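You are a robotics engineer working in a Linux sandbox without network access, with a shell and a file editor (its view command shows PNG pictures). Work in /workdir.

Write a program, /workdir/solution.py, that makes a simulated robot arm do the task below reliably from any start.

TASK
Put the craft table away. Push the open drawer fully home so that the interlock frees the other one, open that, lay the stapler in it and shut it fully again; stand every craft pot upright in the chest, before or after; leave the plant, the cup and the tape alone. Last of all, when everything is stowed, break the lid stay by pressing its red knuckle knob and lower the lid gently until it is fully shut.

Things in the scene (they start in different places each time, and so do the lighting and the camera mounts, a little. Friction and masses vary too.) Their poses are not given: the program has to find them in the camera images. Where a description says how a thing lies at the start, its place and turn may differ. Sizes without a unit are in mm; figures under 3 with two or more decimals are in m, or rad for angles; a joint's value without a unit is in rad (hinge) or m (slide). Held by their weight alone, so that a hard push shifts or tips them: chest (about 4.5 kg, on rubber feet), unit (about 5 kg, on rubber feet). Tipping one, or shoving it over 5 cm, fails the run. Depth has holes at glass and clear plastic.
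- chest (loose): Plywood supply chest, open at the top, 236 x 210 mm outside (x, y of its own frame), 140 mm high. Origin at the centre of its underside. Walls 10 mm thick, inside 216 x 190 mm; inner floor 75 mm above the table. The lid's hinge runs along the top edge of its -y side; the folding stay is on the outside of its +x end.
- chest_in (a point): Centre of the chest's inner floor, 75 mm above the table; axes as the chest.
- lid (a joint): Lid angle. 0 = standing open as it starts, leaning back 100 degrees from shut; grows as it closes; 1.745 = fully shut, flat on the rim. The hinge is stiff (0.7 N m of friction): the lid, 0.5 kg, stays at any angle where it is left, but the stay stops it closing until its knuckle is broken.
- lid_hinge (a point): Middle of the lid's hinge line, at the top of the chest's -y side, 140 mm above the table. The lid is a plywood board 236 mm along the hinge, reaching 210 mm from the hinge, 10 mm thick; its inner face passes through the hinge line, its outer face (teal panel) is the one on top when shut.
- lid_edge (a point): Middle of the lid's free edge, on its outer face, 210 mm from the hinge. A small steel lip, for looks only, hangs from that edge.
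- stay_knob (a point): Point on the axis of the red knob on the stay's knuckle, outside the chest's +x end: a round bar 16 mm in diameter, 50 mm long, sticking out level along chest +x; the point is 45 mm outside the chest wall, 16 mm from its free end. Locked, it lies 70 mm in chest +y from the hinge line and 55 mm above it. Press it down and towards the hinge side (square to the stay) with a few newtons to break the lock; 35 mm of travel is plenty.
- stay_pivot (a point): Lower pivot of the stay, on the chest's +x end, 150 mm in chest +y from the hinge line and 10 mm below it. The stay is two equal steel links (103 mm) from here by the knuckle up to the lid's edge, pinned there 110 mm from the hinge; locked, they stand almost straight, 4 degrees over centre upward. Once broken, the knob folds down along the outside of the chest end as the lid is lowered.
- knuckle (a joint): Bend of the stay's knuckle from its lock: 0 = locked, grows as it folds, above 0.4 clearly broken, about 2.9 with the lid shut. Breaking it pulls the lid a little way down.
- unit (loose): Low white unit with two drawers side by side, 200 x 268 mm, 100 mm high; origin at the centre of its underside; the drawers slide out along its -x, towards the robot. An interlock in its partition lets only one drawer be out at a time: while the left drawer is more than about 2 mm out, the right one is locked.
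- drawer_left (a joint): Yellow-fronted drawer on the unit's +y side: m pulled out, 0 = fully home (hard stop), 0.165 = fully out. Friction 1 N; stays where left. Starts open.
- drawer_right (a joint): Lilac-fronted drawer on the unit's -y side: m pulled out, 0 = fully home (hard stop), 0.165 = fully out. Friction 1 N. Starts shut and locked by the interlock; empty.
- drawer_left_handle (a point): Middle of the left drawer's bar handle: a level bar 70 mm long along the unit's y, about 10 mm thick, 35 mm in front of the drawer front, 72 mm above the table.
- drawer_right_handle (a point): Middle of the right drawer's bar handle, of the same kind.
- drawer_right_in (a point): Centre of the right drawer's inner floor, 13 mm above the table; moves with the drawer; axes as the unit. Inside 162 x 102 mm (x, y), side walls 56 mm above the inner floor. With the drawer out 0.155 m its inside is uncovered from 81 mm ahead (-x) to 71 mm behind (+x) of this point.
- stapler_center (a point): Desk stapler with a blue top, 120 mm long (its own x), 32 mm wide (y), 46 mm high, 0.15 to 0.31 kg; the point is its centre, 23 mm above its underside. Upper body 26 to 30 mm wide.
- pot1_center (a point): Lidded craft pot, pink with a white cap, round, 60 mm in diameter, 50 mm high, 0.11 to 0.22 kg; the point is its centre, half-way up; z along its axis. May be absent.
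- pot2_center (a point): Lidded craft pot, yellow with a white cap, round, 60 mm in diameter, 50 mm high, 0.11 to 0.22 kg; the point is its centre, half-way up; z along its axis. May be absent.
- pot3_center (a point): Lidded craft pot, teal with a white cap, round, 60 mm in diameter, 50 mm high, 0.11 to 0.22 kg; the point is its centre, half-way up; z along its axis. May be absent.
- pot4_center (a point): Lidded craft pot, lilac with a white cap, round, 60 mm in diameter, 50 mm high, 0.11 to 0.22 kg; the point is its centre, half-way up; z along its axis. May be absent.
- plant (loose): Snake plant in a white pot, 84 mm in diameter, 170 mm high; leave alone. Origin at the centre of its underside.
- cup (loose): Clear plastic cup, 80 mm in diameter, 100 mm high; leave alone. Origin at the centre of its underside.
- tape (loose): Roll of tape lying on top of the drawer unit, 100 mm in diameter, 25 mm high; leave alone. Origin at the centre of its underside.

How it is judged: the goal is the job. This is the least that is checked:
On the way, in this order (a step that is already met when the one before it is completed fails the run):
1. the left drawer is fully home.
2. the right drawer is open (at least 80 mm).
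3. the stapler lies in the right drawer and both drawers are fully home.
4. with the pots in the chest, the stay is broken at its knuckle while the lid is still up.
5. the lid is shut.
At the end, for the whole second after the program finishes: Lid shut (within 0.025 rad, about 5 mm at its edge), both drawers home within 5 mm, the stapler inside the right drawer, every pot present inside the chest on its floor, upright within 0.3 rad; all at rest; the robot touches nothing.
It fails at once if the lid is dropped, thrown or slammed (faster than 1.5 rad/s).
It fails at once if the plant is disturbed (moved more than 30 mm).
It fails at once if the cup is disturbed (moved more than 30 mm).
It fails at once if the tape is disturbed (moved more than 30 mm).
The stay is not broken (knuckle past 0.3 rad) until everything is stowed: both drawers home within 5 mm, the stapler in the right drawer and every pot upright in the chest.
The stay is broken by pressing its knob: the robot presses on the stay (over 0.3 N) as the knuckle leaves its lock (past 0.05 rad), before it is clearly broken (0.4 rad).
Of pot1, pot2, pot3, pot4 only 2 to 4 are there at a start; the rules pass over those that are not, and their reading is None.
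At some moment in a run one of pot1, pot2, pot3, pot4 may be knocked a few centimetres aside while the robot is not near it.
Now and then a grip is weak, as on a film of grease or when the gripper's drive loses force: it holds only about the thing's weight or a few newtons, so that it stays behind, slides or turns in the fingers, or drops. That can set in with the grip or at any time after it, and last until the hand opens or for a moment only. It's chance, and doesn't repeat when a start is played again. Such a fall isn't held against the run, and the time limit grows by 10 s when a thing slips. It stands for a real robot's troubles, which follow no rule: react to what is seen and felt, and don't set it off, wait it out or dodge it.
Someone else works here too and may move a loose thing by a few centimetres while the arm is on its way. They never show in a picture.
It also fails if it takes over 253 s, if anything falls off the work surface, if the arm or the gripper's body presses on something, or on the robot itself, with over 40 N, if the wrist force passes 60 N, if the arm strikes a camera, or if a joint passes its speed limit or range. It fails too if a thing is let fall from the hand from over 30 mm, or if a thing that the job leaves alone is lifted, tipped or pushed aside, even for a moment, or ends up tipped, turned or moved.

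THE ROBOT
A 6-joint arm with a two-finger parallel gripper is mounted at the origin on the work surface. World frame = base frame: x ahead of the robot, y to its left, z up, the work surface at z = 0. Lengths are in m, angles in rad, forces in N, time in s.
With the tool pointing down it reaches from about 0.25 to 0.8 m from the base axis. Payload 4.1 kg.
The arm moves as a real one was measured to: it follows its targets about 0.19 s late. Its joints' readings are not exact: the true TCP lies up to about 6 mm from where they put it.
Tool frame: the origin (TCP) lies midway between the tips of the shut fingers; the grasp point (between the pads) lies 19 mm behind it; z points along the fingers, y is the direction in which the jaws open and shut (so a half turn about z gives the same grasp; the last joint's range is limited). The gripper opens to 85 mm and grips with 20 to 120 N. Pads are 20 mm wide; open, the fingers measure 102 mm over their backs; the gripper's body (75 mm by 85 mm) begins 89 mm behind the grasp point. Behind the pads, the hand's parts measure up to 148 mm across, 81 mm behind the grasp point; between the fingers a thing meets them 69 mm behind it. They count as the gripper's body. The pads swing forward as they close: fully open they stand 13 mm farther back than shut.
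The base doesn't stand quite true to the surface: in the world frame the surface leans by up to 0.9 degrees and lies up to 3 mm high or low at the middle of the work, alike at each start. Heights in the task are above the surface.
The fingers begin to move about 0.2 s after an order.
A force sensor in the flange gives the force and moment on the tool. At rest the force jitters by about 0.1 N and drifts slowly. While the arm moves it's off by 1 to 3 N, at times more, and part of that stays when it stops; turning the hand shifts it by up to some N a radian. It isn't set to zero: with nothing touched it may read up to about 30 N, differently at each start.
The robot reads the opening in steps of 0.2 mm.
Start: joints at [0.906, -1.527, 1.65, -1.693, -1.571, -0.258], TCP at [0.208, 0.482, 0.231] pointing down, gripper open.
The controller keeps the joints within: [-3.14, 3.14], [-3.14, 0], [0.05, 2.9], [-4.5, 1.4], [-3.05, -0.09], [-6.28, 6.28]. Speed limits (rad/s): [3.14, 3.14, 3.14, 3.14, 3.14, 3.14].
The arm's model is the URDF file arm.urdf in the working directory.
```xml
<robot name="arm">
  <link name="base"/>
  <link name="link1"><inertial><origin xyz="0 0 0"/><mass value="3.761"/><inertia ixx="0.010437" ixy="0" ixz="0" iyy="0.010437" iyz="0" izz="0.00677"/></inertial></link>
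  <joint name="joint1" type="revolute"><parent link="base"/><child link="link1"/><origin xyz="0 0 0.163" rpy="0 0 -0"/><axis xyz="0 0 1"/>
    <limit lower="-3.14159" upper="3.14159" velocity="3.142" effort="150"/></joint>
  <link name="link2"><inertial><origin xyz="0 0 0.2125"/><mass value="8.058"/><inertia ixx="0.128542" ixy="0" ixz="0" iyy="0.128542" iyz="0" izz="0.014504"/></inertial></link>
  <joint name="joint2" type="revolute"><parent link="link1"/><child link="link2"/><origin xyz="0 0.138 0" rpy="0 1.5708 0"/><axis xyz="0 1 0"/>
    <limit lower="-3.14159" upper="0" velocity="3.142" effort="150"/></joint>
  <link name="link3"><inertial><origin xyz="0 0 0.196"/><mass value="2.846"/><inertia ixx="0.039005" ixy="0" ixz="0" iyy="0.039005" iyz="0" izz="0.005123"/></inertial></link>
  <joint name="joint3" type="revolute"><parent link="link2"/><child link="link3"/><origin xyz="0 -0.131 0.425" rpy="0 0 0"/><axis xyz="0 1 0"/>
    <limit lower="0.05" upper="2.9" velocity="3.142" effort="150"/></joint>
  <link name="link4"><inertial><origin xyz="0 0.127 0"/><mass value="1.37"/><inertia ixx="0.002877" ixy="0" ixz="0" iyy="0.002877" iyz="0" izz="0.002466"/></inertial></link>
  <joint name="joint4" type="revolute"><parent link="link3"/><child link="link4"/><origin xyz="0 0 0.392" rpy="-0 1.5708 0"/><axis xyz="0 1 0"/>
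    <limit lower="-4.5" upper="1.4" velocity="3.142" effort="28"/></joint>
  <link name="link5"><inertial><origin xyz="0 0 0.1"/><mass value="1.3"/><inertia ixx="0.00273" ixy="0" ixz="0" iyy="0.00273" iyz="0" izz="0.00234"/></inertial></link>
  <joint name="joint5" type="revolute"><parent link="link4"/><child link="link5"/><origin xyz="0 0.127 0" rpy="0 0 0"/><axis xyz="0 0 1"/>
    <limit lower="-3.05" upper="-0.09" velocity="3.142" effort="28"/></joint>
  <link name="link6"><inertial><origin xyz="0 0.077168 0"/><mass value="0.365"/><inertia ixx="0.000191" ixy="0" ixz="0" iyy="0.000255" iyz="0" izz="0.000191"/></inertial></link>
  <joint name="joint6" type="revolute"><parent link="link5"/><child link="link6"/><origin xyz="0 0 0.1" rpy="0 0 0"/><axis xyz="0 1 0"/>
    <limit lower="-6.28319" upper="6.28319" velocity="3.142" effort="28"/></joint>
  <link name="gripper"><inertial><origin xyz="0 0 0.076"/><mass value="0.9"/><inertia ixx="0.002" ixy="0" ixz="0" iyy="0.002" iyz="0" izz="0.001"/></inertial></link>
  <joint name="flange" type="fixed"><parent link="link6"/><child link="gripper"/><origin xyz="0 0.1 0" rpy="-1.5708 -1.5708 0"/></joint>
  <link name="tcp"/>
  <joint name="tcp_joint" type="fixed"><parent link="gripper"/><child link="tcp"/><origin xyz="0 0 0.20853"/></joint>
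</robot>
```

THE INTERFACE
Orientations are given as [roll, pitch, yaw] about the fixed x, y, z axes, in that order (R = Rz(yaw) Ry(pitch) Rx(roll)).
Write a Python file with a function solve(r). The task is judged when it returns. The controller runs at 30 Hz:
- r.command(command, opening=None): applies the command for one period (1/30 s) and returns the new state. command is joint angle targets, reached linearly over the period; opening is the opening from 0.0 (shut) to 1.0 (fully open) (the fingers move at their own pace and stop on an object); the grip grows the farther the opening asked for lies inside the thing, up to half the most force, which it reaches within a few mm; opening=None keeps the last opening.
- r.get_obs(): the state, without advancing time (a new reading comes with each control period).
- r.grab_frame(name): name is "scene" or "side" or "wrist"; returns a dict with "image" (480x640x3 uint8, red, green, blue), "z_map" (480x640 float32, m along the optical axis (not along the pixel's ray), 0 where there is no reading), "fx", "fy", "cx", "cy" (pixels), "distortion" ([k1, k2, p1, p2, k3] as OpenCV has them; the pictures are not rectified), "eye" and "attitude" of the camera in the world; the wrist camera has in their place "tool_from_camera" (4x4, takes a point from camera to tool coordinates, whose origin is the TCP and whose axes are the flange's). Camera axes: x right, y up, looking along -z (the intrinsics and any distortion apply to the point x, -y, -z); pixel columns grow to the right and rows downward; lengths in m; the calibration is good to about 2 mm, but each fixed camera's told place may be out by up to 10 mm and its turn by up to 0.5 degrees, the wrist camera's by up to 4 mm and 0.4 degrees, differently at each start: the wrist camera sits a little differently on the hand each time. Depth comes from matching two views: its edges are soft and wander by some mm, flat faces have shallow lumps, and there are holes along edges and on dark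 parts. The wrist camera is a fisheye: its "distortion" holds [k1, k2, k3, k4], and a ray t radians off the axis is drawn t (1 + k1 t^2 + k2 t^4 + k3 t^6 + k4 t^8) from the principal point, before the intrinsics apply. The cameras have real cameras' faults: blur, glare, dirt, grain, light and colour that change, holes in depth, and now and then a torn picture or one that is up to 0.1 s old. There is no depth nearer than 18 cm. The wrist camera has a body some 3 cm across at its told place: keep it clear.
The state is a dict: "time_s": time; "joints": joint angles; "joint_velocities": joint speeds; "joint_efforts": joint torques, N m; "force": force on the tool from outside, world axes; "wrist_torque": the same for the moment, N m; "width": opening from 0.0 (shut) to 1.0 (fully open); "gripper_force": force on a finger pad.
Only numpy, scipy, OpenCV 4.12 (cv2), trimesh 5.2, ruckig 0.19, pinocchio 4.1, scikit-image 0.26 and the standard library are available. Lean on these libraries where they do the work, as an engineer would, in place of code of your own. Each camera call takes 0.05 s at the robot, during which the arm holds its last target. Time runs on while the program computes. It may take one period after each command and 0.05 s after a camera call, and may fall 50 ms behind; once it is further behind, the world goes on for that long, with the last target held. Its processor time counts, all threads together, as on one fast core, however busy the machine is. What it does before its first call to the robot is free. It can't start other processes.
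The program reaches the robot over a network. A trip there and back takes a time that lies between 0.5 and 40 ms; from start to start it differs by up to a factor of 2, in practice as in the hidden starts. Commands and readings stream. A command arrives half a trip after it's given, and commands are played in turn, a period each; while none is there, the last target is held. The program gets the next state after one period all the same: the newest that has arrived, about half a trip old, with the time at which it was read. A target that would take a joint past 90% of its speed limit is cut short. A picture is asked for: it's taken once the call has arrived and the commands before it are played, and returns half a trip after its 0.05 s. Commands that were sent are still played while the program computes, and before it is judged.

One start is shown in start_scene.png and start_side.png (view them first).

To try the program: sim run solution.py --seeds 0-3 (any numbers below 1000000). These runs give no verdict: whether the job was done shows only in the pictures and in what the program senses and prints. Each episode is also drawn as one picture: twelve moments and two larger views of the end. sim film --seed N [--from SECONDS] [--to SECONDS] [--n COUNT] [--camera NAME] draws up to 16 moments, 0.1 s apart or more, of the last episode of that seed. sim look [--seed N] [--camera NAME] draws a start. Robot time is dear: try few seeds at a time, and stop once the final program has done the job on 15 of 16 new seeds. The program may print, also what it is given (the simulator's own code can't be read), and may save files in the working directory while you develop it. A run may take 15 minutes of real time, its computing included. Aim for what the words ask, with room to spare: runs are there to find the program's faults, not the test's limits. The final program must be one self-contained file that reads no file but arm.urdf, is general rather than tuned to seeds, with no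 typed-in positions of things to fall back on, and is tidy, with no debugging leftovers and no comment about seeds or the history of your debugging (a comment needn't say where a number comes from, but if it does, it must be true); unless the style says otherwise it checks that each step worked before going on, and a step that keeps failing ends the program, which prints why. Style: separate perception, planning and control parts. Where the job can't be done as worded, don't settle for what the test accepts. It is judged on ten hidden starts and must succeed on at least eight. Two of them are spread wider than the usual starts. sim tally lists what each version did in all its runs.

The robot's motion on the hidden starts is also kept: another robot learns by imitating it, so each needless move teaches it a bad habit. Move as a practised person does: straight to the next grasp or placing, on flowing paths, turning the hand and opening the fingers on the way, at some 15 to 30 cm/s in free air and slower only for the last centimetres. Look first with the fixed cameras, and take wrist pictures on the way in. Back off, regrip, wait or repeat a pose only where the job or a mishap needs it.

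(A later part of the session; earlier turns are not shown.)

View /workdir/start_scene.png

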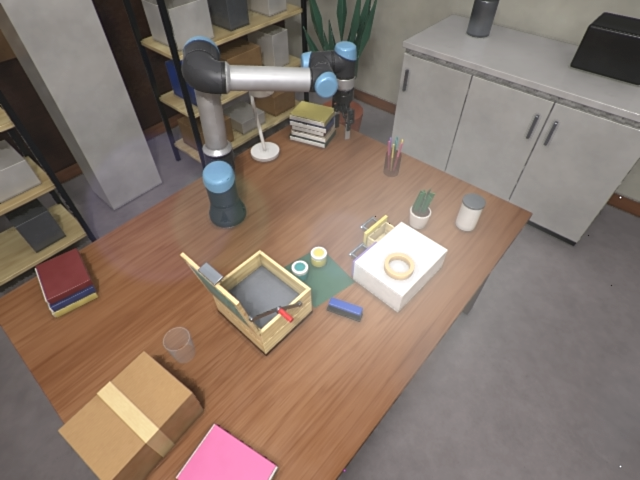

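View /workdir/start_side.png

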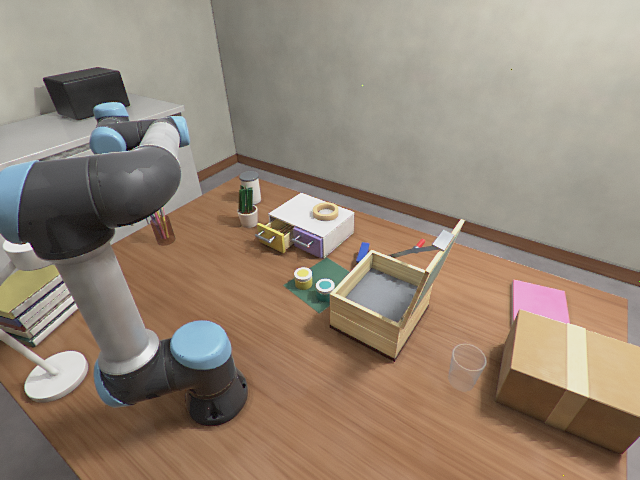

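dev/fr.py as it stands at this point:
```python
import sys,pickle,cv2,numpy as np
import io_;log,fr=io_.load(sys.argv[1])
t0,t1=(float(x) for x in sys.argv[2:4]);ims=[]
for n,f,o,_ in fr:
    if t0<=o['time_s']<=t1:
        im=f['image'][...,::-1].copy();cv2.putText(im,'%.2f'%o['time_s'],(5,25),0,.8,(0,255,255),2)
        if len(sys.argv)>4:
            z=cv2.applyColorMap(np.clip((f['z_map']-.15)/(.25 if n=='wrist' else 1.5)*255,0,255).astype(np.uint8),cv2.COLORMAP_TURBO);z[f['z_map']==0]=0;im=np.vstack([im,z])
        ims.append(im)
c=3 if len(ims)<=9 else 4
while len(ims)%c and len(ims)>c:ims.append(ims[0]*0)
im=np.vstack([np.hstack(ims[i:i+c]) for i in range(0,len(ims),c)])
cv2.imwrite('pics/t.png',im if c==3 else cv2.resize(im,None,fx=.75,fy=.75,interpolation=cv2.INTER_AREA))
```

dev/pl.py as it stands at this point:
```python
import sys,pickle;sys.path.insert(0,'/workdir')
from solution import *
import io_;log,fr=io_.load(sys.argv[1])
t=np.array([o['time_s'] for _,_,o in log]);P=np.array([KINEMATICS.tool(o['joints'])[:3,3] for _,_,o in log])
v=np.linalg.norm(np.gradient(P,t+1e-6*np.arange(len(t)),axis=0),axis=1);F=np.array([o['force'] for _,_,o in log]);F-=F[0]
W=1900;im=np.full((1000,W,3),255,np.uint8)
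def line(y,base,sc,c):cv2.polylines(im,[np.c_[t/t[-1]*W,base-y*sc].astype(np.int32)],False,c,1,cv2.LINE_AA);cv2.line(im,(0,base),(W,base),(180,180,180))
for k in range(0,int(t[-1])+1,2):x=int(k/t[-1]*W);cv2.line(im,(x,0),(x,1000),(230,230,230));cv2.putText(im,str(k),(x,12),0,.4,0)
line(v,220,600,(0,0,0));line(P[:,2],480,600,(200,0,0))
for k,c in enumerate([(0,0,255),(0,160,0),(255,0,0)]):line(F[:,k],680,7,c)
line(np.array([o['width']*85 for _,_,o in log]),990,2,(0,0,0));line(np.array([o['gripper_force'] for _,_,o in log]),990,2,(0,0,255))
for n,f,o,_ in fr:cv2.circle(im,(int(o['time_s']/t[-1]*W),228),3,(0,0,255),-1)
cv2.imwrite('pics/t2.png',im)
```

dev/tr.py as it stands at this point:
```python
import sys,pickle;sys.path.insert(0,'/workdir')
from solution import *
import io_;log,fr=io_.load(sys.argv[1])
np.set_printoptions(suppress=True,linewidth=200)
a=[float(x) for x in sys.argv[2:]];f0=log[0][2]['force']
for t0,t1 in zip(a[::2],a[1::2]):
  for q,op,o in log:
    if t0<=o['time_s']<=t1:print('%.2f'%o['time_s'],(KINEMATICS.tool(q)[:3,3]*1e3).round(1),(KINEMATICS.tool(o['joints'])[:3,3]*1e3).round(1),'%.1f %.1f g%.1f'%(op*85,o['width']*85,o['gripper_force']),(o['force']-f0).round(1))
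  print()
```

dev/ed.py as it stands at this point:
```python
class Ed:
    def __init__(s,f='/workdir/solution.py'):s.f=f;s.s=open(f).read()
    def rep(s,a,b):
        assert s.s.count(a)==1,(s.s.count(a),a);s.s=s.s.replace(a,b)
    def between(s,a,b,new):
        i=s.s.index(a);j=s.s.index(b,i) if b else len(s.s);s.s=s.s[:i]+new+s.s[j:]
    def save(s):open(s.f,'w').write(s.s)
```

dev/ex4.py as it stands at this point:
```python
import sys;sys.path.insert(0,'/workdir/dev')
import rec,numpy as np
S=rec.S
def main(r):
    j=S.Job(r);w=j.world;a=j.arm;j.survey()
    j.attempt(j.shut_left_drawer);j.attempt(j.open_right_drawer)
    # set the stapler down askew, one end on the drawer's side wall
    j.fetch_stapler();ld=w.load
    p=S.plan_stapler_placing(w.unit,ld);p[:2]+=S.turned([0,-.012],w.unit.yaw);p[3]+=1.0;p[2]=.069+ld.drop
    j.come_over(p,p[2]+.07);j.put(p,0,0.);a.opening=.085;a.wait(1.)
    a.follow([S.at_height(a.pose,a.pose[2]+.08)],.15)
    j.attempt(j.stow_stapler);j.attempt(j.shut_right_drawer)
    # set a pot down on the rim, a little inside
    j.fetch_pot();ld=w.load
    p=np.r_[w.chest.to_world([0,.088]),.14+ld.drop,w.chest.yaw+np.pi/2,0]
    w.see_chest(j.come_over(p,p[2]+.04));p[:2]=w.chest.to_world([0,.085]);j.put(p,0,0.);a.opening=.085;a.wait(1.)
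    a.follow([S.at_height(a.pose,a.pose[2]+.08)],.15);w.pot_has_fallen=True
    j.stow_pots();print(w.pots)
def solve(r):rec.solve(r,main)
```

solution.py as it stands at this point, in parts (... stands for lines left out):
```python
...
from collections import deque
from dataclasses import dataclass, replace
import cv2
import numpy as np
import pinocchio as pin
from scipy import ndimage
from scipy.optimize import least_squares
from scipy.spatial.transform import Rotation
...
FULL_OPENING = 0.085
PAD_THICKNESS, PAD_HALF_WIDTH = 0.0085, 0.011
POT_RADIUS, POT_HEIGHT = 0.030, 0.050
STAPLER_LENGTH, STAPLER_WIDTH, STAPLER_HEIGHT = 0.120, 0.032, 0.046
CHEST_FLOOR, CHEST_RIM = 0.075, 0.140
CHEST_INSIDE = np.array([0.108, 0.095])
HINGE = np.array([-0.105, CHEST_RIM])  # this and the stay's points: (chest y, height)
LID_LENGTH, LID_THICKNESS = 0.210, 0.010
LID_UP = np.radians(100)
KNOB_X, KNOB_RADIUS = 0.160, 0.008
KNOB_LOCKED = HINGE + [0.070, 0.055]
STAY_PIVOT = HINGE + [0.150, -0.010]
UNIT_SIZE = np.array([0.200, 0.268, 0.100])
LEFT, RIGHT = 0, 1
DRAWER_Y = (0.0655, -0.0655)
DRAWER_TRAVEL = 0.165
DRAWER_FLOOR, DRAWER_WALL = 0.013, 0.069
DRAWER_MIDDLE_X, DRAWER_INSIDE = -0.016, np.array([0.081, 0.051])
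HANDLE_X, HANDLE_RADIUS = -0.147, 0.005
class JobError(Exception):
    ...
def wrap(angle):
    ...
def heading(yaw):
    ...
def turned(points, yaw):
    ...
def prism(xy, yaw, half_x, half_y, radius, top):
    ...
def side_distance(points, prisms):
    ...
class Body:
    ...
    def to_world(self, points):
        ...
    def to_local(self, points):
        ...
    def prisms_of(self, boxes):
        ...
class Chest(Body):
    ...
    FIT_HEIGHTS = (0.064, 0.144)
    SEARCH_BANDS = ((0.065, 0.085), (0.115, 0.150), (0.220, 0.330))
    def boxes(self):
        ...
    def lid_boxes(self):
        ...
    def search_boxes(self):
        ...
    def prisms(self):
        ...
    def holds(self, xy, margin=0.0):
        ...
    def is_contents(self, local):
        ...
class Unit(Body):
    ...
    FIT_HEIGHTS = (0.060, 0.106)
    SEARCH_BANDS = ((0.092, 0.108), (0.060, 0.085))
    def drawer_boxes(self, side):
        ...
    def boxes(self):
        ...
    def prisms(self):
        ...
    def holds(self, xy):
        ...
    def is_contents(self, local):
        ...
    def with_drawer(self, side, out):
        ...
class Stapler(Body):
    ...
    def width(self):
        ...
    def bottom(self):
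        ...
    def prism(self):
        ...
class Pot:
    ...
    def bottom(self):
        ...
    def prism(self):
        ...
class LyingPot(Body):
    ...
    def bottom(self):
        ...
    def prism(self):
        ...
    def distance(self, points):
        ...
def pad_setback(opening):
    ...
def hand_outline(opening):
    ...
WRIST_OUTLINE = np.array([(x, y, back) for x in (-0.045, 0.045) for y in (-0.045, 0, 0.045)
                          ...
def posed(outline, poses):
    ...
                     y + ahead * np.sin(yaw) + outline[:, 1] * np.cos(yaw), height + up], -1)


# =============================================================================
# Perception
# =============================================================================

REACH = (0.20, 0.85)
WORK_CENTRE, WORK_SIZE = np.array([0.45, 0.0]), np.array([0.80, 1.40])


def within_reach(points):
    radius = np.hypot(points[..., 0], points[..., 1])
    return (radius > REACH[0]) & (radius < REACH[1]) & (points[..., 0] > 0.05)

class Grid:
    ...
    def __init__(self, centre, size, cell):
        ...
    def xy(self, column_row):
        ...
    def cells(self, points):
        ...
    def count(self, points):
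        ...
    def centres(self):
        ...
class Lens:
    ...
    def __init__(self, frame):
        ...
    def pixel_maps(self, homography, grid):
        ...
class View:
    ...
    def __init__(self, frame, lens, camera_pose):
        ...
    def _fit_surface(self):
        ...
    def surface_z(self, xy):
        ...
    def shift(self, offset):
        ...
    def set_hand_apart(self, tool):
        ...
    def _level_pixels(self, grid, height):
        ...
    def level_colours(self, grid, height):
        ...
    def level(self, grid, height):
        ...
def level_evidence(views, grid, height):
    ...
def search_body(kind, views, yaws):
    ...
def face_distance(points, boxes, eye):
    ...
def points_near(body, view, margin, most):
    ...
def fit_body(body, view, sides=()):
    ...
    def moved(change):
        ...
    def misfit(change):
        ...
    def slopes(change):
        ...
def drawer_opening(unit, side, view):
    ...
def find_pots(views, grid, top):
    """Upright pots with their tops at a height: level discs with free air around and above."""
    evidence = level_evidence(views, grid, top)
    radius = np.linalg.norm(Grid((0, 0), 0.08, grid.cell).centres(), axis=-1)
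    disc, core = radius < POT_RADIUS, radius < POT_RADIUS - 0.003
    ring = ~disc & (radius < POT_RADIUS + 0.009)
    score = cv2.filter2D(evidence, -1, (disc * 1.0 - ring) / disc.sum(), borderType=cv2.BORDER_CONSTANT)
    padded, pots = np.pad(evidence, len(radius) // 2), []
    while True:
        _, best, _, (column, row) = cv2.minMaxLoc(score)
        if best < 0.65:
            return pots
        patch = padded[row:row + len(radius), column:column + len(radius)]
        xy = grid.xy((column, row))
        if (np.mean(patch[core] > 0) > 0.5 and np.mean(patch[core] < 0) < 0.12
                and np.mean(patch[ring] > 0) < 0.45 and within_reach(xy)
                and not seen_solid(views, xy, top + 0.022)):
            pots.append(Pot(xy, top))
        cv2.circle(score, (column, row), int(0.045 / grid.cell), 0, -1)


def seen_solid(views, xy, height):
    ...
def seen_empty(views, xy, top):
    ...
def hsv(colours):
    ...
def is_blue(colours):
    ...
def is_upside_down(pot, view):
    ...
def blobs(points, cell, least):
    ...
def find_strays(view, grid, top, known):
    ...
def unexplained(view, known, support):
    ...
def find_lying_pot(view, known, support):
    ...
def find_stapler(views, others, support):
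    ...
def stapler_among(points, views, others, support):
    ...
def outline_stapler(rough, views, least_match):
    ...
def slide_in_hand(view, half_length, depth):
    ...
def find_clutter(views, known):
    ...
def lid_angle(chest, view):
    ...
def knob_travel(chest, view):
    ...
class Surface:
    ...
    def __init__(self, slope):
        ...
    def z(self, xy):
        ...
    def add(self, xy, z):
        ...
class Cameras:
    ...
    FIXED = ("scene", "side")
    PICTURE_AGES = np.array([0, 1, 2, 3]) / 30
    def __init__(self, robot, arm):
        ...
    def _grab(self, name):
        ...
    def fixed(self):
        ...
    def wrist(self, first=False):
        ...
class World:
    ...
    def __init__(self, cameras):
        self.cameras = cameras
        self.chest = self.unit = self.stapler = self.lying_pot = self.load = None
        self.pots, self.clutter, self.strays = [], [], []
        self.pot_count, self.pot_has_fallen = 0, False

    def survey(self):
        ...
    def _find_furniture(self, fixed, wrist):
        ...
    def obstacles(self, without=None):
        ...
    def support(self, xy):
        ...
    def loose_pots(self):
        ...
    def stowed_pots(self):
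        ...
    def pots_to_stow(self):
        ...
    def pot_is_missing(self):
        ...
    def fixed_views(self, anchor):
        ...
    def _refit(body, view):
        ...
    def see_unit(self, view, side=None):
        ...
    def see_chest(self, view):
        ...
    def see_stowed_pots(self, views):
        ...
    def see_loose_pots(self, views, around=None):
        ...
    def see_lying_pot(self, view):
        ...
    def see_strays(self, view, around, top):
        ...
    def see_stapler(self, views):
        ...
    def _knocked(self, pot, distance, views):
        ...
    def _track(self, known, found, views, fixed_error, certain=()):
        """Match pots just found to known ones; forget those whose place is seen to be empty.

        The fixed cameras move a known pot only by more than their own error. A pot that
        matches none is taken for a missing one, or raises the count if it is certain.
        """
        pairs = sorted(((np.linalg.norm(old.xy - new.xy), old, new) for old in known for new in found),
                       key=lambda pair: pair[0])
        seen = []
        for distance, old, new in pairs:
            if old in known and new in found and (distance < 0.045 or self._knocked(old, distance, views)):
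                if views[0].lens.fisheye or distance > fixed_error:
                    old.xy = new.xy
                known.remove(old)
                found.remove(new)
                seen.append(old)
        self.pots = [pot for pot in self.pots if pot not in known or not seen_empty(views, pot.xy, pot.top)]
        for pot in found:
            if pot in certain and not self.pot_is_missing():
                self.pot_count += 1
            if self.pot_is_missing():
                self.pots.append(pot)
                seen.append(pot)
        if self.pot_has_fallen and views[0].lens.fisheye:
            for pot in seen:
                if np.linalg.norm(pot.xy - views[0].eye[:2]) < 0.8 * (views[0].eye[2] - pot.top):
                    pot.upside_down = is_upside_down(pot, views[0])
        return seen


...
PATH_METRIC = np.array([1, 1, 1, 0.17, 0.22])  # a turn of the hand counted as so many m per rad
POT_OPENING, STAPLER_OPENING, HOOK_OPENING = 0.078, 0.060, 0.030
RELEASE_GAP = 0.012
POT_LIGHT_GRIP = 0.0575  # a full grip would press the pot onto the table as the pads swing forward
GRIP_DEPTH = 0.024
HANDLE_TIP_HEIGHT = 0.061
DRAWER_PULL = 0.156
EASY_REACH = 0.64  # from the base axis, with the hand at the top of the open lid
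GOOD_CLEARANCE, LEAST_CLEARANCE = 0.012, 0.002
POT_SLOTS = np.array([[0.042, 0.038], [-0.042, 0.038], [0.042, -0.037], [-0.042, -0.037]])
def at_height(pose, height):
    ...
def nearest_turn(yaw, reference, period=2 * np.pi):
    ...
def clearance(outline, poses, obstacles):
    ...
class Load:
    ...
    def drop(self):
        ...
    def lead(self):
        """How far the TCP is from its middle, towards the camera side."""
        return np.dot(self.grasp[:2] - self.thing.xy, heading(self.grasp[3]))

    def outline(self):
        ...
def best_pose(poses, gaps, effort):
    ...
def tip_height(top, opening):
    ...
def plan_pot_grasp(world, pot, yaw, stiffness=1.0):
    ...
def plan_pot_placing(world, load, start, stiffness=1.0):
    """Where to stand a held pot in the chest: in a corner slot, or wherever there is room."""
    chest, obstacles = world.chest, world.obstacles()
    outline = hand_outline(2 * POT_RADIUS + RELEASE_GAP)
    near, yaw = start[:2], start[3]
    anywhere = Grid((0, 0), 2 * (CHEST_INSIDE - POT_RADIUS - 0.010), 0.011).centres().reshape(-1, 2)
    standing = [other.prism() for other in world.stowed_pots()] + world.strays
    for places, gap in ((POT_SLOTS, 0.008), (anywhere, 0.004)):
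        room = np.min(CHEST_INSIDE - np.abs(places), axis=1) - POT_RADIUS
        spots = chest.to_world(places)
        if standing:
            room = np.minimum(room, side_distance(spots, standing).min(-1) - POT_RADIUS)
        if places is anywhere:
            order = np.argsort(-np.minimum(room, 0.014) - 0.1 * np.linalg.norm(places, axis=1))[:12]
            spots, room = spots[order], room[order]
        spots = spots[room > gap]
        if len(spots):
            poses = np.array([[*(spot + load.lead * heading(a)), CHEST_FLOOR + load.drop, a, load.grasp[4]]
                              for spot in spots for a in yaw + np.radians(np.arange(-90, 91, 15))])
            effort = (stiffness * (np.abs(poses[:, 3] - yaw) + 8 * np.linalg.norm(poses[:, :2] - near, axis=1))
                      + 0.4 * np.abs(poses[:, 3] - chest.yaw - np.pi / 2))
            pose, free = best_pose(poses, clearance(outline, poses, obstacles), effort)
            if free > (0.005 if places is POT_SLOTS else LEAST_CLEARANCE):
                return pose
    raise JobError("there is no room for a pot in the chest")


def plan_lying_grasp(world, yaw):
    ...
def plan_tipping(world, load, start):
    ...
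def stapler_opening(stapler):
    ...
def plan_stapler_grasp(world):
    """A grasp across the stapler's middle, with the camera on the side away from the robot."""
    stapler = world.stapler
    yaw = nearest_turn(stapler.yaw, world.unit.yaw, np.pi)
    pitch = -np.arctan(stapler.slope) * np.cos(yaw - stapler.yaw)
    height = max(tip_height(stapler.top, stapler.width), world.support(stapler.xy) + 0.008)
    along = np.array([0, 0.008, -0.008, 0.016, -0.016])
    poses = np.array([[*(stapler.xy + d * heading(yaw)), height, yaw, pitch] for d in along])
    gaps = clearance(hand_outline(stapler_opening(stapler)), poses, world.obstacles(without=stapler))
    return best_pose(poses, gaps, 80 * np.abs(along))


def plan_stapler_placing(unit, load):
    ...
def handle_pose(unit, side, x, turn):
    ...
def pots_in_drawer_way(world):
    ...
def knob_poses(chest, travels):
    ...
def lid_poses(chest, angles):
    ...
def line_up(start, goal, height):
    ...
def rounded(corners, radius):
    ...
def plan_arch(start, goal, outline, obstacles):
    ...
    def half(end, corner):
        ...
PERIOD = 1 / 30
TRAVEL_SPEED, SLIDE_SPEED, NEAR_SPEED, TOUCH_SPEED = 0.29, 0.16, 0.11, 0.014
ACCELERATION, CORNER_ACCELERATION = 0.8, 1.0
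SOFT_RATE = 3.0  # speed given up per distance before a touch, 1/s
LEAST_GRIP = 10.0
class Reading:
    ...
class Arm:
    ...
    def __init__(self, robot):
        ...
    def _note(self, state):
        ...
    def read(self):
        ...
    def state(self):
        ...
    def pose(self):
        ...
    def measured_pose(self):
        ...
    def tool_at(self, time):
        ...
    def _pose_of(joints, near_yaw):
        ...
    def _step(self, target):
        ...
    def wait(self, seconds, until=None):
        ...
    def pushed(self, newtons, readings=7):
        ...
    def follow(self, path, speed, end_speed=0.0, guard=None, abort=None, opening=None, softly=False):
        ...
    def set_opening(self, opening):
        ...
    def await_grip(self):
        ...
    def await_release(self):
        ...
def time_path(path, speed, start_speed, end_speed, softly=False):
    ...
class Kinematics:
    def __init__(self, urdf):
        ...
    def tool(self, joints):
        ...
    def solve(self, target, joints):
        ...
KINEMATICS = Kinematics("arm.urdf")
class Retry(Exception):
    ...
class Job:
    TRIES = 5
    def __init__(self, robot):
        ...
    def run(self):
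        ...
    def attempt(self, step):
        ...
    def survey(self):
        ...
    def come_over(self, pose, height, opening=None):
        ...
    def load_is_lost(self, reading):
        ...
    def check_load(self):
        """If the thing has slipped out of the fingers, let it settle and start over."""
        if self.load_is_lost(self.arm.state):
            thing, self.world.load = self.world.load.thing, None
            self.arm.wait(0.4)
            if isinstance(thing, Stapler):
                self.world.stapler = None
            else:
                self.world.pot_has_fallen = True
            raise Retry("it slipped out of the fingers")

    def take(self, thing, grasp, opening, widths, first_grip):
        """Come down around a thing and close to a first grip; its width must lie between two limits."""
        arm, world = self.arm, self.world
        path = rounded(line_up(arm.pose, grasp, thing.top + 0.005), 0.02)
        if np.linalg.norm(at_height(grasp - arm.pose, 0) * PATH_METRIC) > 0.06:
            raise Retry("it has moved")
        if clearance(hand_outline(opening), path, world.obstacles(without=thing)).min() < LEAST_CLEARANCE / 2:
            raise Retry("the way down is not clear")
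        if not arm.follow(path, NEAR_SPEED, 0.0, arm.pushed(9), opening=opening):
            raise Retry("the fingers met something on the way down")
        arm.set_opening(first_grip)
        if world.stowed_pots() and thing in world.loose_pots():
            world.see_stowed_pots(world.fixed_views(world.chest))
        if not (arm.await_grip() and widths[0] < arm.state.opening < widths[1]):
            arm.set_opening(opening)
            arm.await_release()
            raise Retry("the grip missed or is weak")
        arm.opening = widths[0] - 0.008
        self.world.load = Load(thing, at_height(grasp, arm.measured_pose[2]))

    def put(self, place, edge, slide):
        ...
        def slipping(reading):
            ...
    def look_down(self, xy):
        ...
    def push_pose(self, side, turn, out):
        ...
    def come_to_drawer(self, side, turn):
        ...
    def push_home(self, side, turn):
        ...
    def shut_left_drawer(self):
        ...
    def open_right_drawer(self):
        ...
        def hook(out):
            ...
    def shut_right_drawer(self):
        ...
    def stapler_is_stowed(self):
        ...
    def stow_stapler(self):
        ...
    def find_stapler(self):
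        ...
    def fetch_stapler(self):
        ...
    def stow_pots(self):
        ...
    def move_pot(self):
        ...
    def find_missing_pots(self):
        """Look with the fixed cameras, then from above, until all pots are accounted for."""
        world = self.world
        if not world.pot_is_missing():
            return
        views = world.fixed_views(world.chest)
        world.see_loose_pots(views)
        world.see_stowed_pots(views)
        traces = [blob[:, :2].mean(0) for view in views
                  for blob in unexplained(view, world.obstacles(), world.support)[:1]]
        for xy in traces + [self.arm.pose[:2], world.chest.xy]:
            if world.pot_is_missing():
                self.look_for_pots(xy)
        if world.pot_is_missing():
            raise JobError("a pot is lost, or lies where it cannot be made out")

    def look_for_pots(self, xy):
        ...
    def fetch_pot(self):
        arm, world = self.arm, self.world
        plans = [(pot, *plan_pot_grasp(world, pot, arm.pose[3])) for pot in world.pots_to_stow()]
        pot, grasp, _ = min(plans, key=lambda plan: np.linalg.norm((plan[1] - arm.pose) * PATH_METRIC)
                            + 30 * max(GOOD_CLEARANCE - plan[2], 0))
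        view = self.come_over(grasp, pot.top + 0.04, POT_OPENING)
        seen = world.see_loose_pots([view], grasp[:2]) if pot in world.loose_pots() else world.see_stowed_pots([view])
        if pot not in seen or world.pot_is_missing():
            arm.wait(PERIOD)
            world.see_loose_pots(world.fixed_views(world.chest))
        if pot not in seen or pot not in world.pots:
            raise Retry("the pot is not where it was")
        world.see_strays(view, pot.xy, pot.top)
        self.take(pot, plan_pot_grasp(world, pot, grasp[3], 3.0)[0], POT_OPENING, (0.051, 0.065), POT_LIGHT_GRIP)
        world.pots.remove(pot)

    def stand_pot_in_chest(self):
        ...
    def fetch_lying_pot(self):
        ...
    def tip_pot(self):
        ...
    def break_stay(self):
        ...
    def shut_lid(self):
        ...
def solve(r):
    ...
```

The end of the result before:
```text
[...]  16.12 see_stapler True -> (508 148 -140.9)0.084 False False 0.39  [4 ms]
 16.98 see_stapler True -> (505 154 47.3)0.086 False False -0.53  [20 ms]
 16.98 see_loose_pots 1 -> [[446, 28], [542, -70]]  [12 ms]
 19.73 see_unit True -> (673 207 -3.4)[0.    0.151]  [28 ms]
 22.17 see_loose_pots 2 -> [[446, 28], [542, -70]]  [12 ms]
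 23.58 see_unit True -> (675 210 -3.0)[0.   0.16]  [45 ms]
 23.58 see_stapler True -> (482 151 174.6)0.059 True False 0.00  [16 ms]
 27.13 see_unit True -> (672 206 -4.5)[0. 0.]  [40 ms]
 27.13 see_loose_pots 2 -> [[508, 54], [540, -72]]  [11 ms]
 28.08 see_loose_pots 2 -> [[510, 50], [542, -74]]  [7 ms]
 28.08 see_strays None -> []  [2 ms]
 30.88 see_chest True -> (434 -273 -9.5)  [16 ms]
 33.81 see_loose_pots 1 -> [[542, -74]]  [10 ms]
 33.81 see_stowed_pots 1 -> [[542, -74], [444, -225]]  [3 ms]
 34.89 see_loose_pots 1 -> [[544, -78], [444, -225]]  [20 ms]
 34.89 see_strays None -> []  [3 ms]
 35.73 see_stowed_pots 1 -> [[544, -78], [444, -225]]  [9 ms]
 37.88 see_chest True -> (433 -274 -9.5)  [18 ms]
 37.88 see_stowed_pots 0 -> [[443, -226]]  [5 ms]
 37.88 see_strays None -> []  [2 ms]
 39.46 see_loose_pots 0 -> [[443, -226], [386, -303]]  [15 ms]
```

```bash
cd /workdir; python dev/fr.py 6b22 16.5 35.5; python dev/pl.py 6b22; python dev/tr.py 6b22 20.3 22.4 | awk 'NR%3==0'
```

View /workdir/pics/t.png

```text
20.39 [488.  152.1  94.1] [488.1 152.   90.1] 12.0 27.5 g56.4 [-1.3  0.2  7.2]
20.49 [487.9 152.1  92.1] [487.5 152.1  86.9] 12.0 27.0 g58.4 [-2.8  1.3  3.8]
20.59 [487.9 152.1  88.5] [487.9 152.1  89.8] 12.0 27.0 g58.7 [-1.7  1.  -1. ]
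20.69 [487.8 152.1  84.5] [487.9 152.1  89.3] 12.0 27.0 g58.8 [-2.2  1.  -1.1]
20.79 [487.8 152.1  80.5] [488.1 152.2  87. ] 12.0 27.0 g59.4 [-1.   1.9  6.2]
20.89 [487.7 152.1  76.5] [488.4 152.1  83.9] 12.0 27.0 g59.5 [-1.1 -1.1  9.5]
20.99 [487.7 152.1  72.5] [488.3 151.8  80.1] 12.0 27.0 g58.8 [-1.2 -2.2  9.2]
21.09 [487.6 152.1  68.5] [488.2 151.8  76.1] 12.0 27.0 g58.7 [-1.  -1.8  8.7]
21.19 [487.6 152.1  65.2] [487.9 152.   71.8] 12.0 26.8 g60.0 [-0.3  1.1 -0.6]
21.29 [487.6 152.1  63.4] [487.6 152.1  67.9] 12.0 26.8 g60.0 [-0.2  0.6 -1.2]
21.39 [487.6 152.1  62. ] [487.6 152.1  65.2] 12.0 26.8 g60.0 [-0.8  0.9 -1. ]
21.49 [487.6 152.1  60.6] [487.6 152.1  63.3] 12.0 26.8 g60.0 [-0.8  0.8 -1.2]
21.59 [487.6 152.1  59.2] [487.6 152.1  61.7] 12.0 26.8 g60.0 [-1.6  0.9 -1.1]
21.69 [487.6 152.1  57.8] [487.6 152.1  60.2] 12.0 26.8 g60.0 [-1.4  1.1 -1.1]
21.79 [487.6 152.1  56.3] [487.6 152.1  58.8] 12.0 26.8 g60.2 [-2.7  1.5  1.8]
21.89 [487.6 152.1  54.9] [487.9 152.1  57.8] 12.0 26.8 g60.8 [-3.1  1.   8.3]
21.99 [487.6 152.1  53.5] [488.3 152.1  56.8] 12.0 26.8 g61.3 [-3.4  0.8 15. ]
22.20 [488.3 152.1  56.8] [488.7 152.1  56.8] 38.8 26.8 g60.4 [-0.8  1.1  5.8]
22.30 [488.3 152.1  56.8] [488.4 152.1  56.7] 38.8 36.4 g0.0 [-2.3  1.8 -0.1]
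22.40 [488.3 152.1  60.8] [488.2 152.1  56.9] 38.8 38.8 g0.0 [-1.7  1.3  0.1]
```

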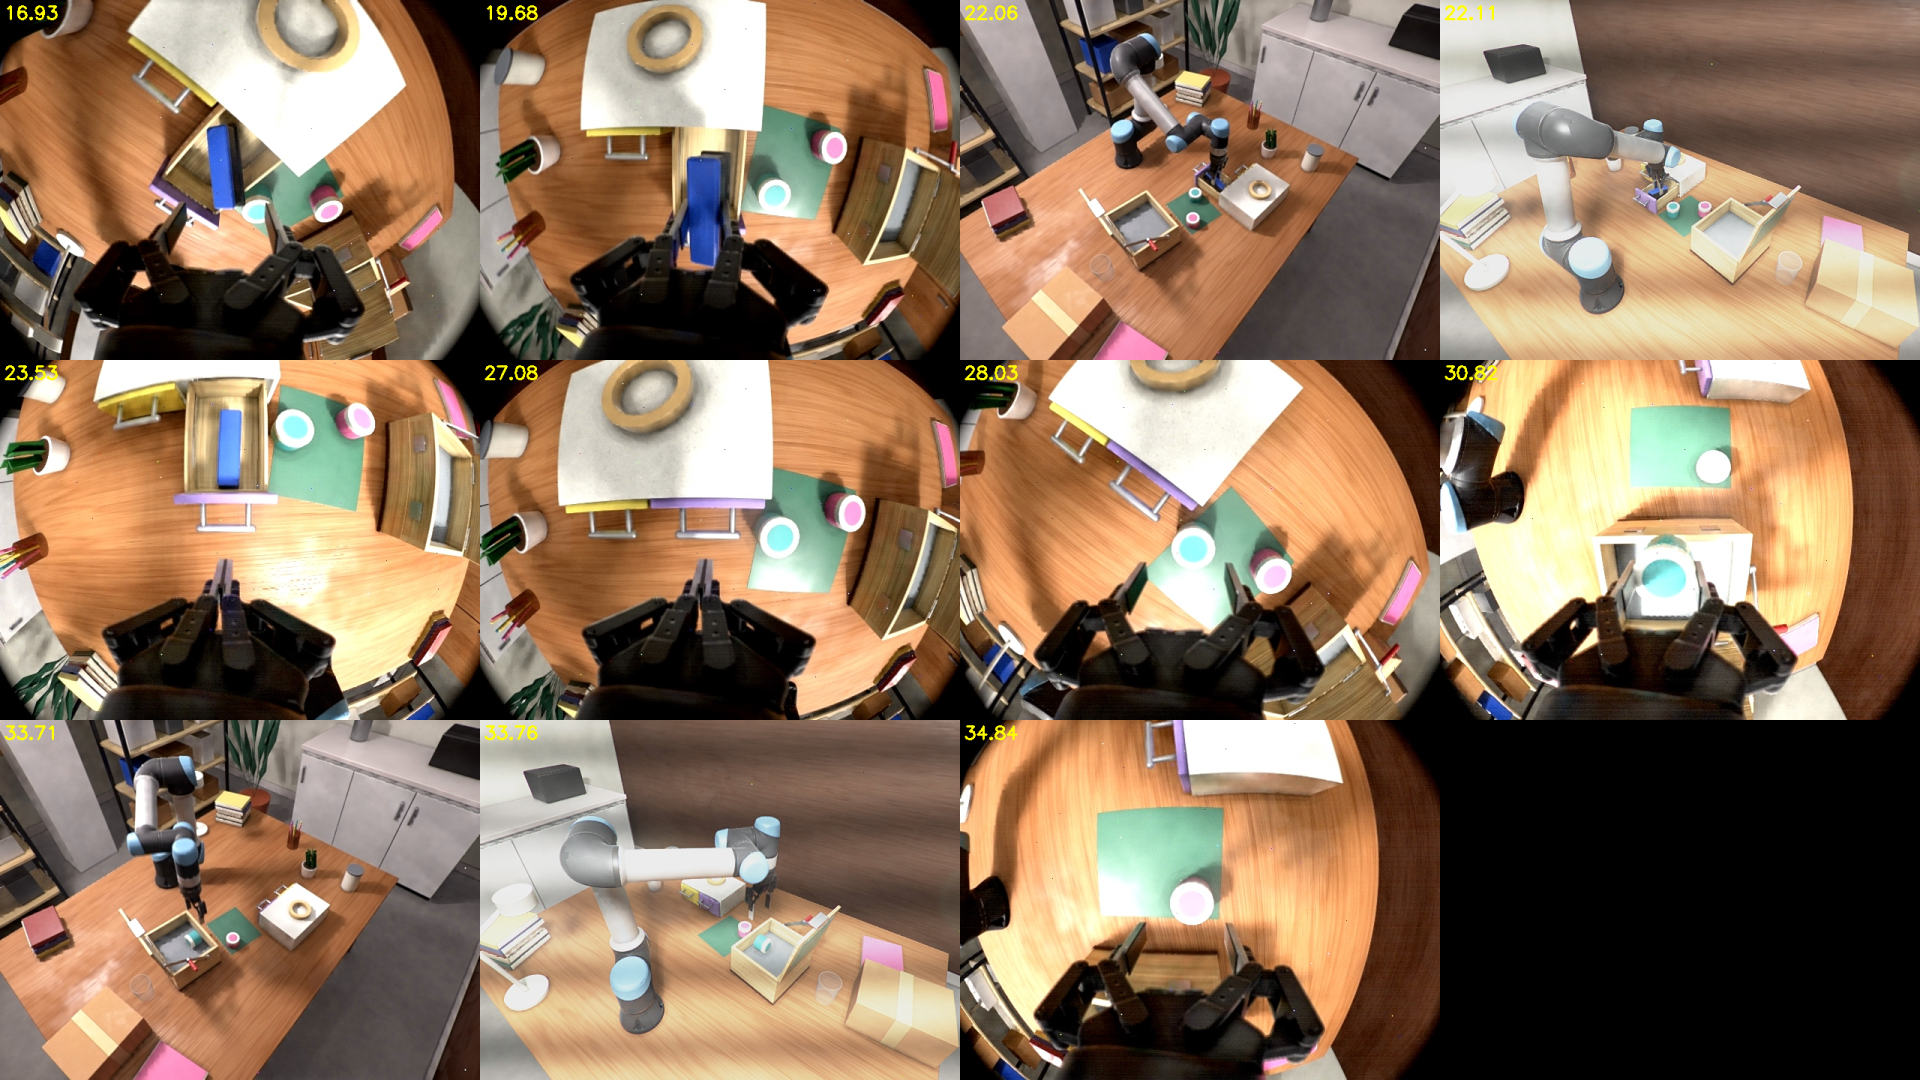

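```bash
cd /workdir/dev; python - <<'E'
from ed import Ed
e=Ed()
e.rep("and not seen_solid(views, xy, top + 0.022)):","and not seen_solid(views, xy, top + (0.011 if views[0].lens.fisheye else 0.022))):")
e.rep("self.pot_count, self.pot_has_fallen = 0, False","self.pot_count, self.slipped_pot = 0, None")
e.rep("if self.pot_has_fallen and views","if self.slipped_pot is not None and views")
e.rep("self.world.pot_has_fallen = True","self.world.slipped_pot = thing")
e.between("        views = world.fixed_views(world.chest)\n        world.see_loose_pots(views)","        for xy in traces",'''        known, slipped, views = list(world.pots), world.slipped_pot, world.fixed_views(world.chest)
        found = [pot for pot in world.see_loose_pots(views) + world.see_stowed_pots(views) if pot not in known]
        # The fixed cameras cannot tell a standing pot from one that has fallen over.
        doubtful = [pot for pot in found if pot in world.stowed_pots() or slipped is not None
                    and (isinstance(slipped, LyingPot) or np.linalg.norm(pot.xy - slipped.xy) > 0.02)]
        traces = [pot.xy for pot in doubtful] + [blob[:, :2].mean(0) for view in views
                                                 for blob in unexplained(view, world.obstacles(), world.support)[:1]]
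        world.pots = [pot for pot in world.pots if pot not in doubtful]
''')
e.between("        if pot not in seen or world.pot_is_missing():","        world.see_strays(view, pot.xy",'''        if pot in seen and world.pot_is_missing():
            arm.wait(PERIOD)
            world.see_loose_pots(world.fixed_views(world.chest))
        if pot not in seen or pot not in world.pots:
            world.pots = [other for other in world.pots if other is not pot]
            world.see_lying_pot(view)
            raise Retry("the pot is not where it was")
''')
e.rep("REACH = (0.20, 0.85)","REACH = (0.20, 0.88)");e.rep("np.array([0.80, 1.40])","np.array([0.86, 1.40])")
e.rep('''    poses = np.array([[*(stapler.xy + d * heading(yaw)), height, yaw, pitch] for d in along])''','''    poses = np.array([[*(stapler.xy + (d - GRIP_DEPTH * np.sin(pitch)) * heading(yaw)), height, yaw, pitch]
                      for d in along])''')
e.rep('''        return np.dot(self.grasp[:2] - self.thing.xy, heading(self.grasp[3]))''','''        levelling = GRIP_DEPTH * np.sin(self.grasp[4]) if isinstance(self.thing, Stapler) else 0.0
        return np.dot(self.grasp[:2] - self.thing.xy, heading(self.grasp[3])) + levelling''')
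e.rep('''from its middle, towards the camera side."""''','''from its middle, towards the camera side, when it is set down."""''')
e.rep('''        if clearance(hand_outline(opening), path, world.obstacles(without=thing)).min() < LEAST_CLEARANCE / 2:
            raise Retry("the way down is not clear")
        if not arm.follow(path, NEAR_SPEED, 0.0,''','''        gap = clearance(hand_outline(opening), path, world.obstacles(without=thing)).min()
        if gap < -0.006:
            raise Retry("the way down is not clear")
        if not arm.follow(path, NEAR_SPEED if gap > 0.004 else 0.03, 0.0,''')
e.save()
E
cd ..; sed -i 's/w.pot_has_fallen=True/w.slipped_pot=ld.thing/' dev/ex4.py; cat > dev/t8.py <<'E'
import sys,time;sys.path.insert(0,'/workdir')
from solution import *
rng=np.random.default_rng(0)
class W:
    chest=Chest(np.array([.4,-.25]),0.);strays=[]
    def obstacles(s):return np.array(s.chest.prisms()+[p.prism() for p in s.pots])
    def stowed_pots(s):return s.pots
fails=0;G=[];RM=[];tm=0
for it in range(300):
    w=W();w.pots=[];kn=rng.integers(1,4) if it else 9
    try:
        for k in range(4):
            if k==kn:
                p=w.pots[rng.integers(k)];x0=p.xy.copy();d=heading(rng.uniform(0,6.28))
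                for s in np.arange(0,rng.uniform(.02,.08),.002):
                    x=np.clip(x0+s*d-w.chest.xy,-CHEST_INSIDE+.03,CHEST_INSIDE-.03)+w.chest.xy
                    if any(np.linalg.norm(x-o.xy)<.06 for o in w.pots if o is not p):break
                    p.xy=x
            xy=np.array([rng.uniform(.4,.55),0]);ld=Load(Pot(xy,.05),np.r_[xy,.021,rng.uniform(0,1.5),0])
            t=time.process_time();pl=plan_pot_placing(w,ld,ld.grasp);tm=max(tm,time.process_time()-t)
            G.append(clearance(hand_outline(.072),pl,w.obstacles())[0]);RM.append(min([np.linalg.norm(pl[:2]-o.xy)-.06 for o in w.pots]+[np.min(CHEST_INSIDE-abs(pl[:2]-w.chest.xy))-.03]));w.pots.append(Pot(pl[:2],.125))
            if it==0:print((pl[:2]-w.chest.xy).round(3),np.degrees(pl[3]).round(),G[-1])
    except JobError:fails+=1
print(fails,np.percentile(G,[0,5,25,50]),np.percentile(RM,[0,2,5,25]),tm)
E
python dev/t8.py
```

```text
[-0.042  0.038] 53.0 0.013299914
[0.042 0.038] 1.0 0.007420495
[-0.042 -0.037] 78.0 0.009780383
[ 0.042 -0.037] 48.0 0.009184922
1 [0.002034   0.00710386 0.0096914  0.01061862] [0.00404944 0.00493673 0.00862808 0.015     ] 0.014210773999999926
```

```bash
cd /workdir/dev; python - <<'E'
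from ed import Ed
e=Ed()
e.between("        spots = spots[room > gap]","            if free >",'''        spots, room = spots[room > gap], room[room > gap]
        if len(spots):
            yaws = yaw + np.radians(np.arange(-90, 91, 15))
            poses = np.array([[*(spot + load.lead * heading(a)), CHEST_FLOOR + load.drop, a, load.grasp[4]]
                              for spot in spots for a in yaws])
            effort = (stiffness * (np.abs(poses[:, 3] - yaw) + 8 * np.linalg.norm(poses[:, :2] - near, axis=1))
                      + 0.4 * np.abs(poses[:, 3] - chest.yaw - np.pi / 2))
            gaps = np.minimum(clearance(outline, poses, obstacles), np.repeat(room, len(yaws)))
            pose, free = best_pose(poses, gaps, effort)
''')
e.rep("(0.005 if places is POT_SLOTS else LEAST_CLEARANCE)","(0.005 if places is POT_SLOTS else 0.0)")
e.rep("axis=1))[:12]","axis=1))[:20]")
e.save()
E
cd ..; python dev/t8.py | tail -1; sim run dev/ex4.py --seeds 11; grep -v 'age 0' data/r_6b22.txt | tail -n +9
```

```text
1 [0.002034   0.00693684 0.00960767 0.01060116] [0.0040611  0.00658253 0.01       0.015     ] 0.015651857000000158
seed 11: ran (56.66 s, 0.3 s of it while the program computed)
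  peaks (forces smoothed over 0.04 s; joint_speed as a share of its limit): {'wrist_N': 21.54, 'joint_speed': 0.56}; upsets: ['pot3 knocked at 22.3 s']
  printed:
    DBG home 0.0009 (np.float64(0.0), 0.0)
    DBG put -0.0006 slide 0.0
    DBG put 0.0029 slide 0.0012
    DBG home -0.0025 (np.float64(0.0), 0.0)
    DBG put 0.0009 slide 0.0
    DBG put -0.0052 slide 0.003
    DBG put 0.0018 slide 0.0
    DBG put 0.0017 slide 0.0
    [Pot(xy=array([ 0.40339167, -0.22818488]), top=0.125, upside_down=False), Pot(xy=array([ 0.48306812, -0.24160782]), top=0.125, upside_down=False)]
    TAG 6b22
seed 11 drawn, picture: /workdir/pics/film_53_11.png
1 run
 16.12 see_stapler True -> (504 150 -136.7)0.083 False False 0.38  [7 ms]
 16.97 see_stapler True -> (500 153 50.9)0.087 False False -0.54  [21 ms]
 16.97 see_loose_pots 1 -> [[446, 28], [541, -68]]  [16 ms]
 19.65 see_unit True -> (674 207 -3.4)[0.    0.152]  [22 ms]
 21.36 see_loose_pots 2 -> [[446, 28], [541, -68]]  [15 ms]
 22.84 see_unit True -> (675 210 -3.2)[0.    0.152]  [37 ms]
 22.84 see_stapler True -> (492 142 175.6)0.059 True False 0.00  [12 ms]
 26.39 see_unit True -> (673 206 -3.9)[0. 0.]  [53 ms]
 26.39 see_loose_pots 2 -> [[508, 54], [542, -72]]  [10 ms]
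       age 2 err [-14.7  -8.3  -1.8   4.4]
 27.39 see_loose_pots 2 -> [[508, 50], [544, -76]]  [18 ms]
 27.39 see_strays None -> []  [5 ms]
 30.18 see_chest True -> (435 -273 -9.3)  [14 ms]
 33.15 see_loose_pots 1 -> [[544, -76]]  [11 ms]
 33.15 see_stowed_pots 1 -> [[544, -76], [451, -229]]  [3 ms]
 34.03 see_loose_pots 1 -> [[543, -81]]  [14 ms]
 34.03 see_stowed_pots 0 -> [[543, -81]]  [4 ms]
 34.03 see_lying_pot True -> (445 -228 260.1)0.135  [19 ms]
 36.23 see_lying_pot True -> (443 -219 258.8)0.135  [24 ms]
       age 1 err [-3.9  2.1  8.2 14.2]
 44.49 see_loose_pots 1 -> [[543, -81], [383, -37]]  [16 ms]
 44.49 see_stowed_pots 0 -> [[543, -81], [383, -37]]  [4 ms]
 45.04 see_loose_pots 1 -> [[543, -81], [381, -37]]  [15 ms]
 45.04 see_strays None -> []  [3 ms]
 47.90 see_chest True -> (436 -272 -9.4)  [13 ms]
 47.90 see_stowed_pots 0 -> [[543, -81]]  [4 ms]
 47.90 see_strays None -> []  [3 ms]
 49.43 see_loose_pots 1 -> [[543, -81], [401, -228]]  [16 ms]
 50.98 see_loose_pots 1 -> [[545, -77], [401, -228]]  [12 ms]
 50.98 see_strays None -> []  [3 ms]
 51.83 see_stowed_pots 1 -> [[545, -77], [401, -228]]  [7 ms]
 53.61 see_chest True -> (435 -272 -9.5)  [16 ms]
 53.61 see_stowed_pots 1 -> [[403, -228]]  [6 ms]
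 53.61 see_strays None -> []  [3 ms]
 55.15 see_loose_pots 0 -> [[403, -228], [483, -242]]  [19 ms]
```

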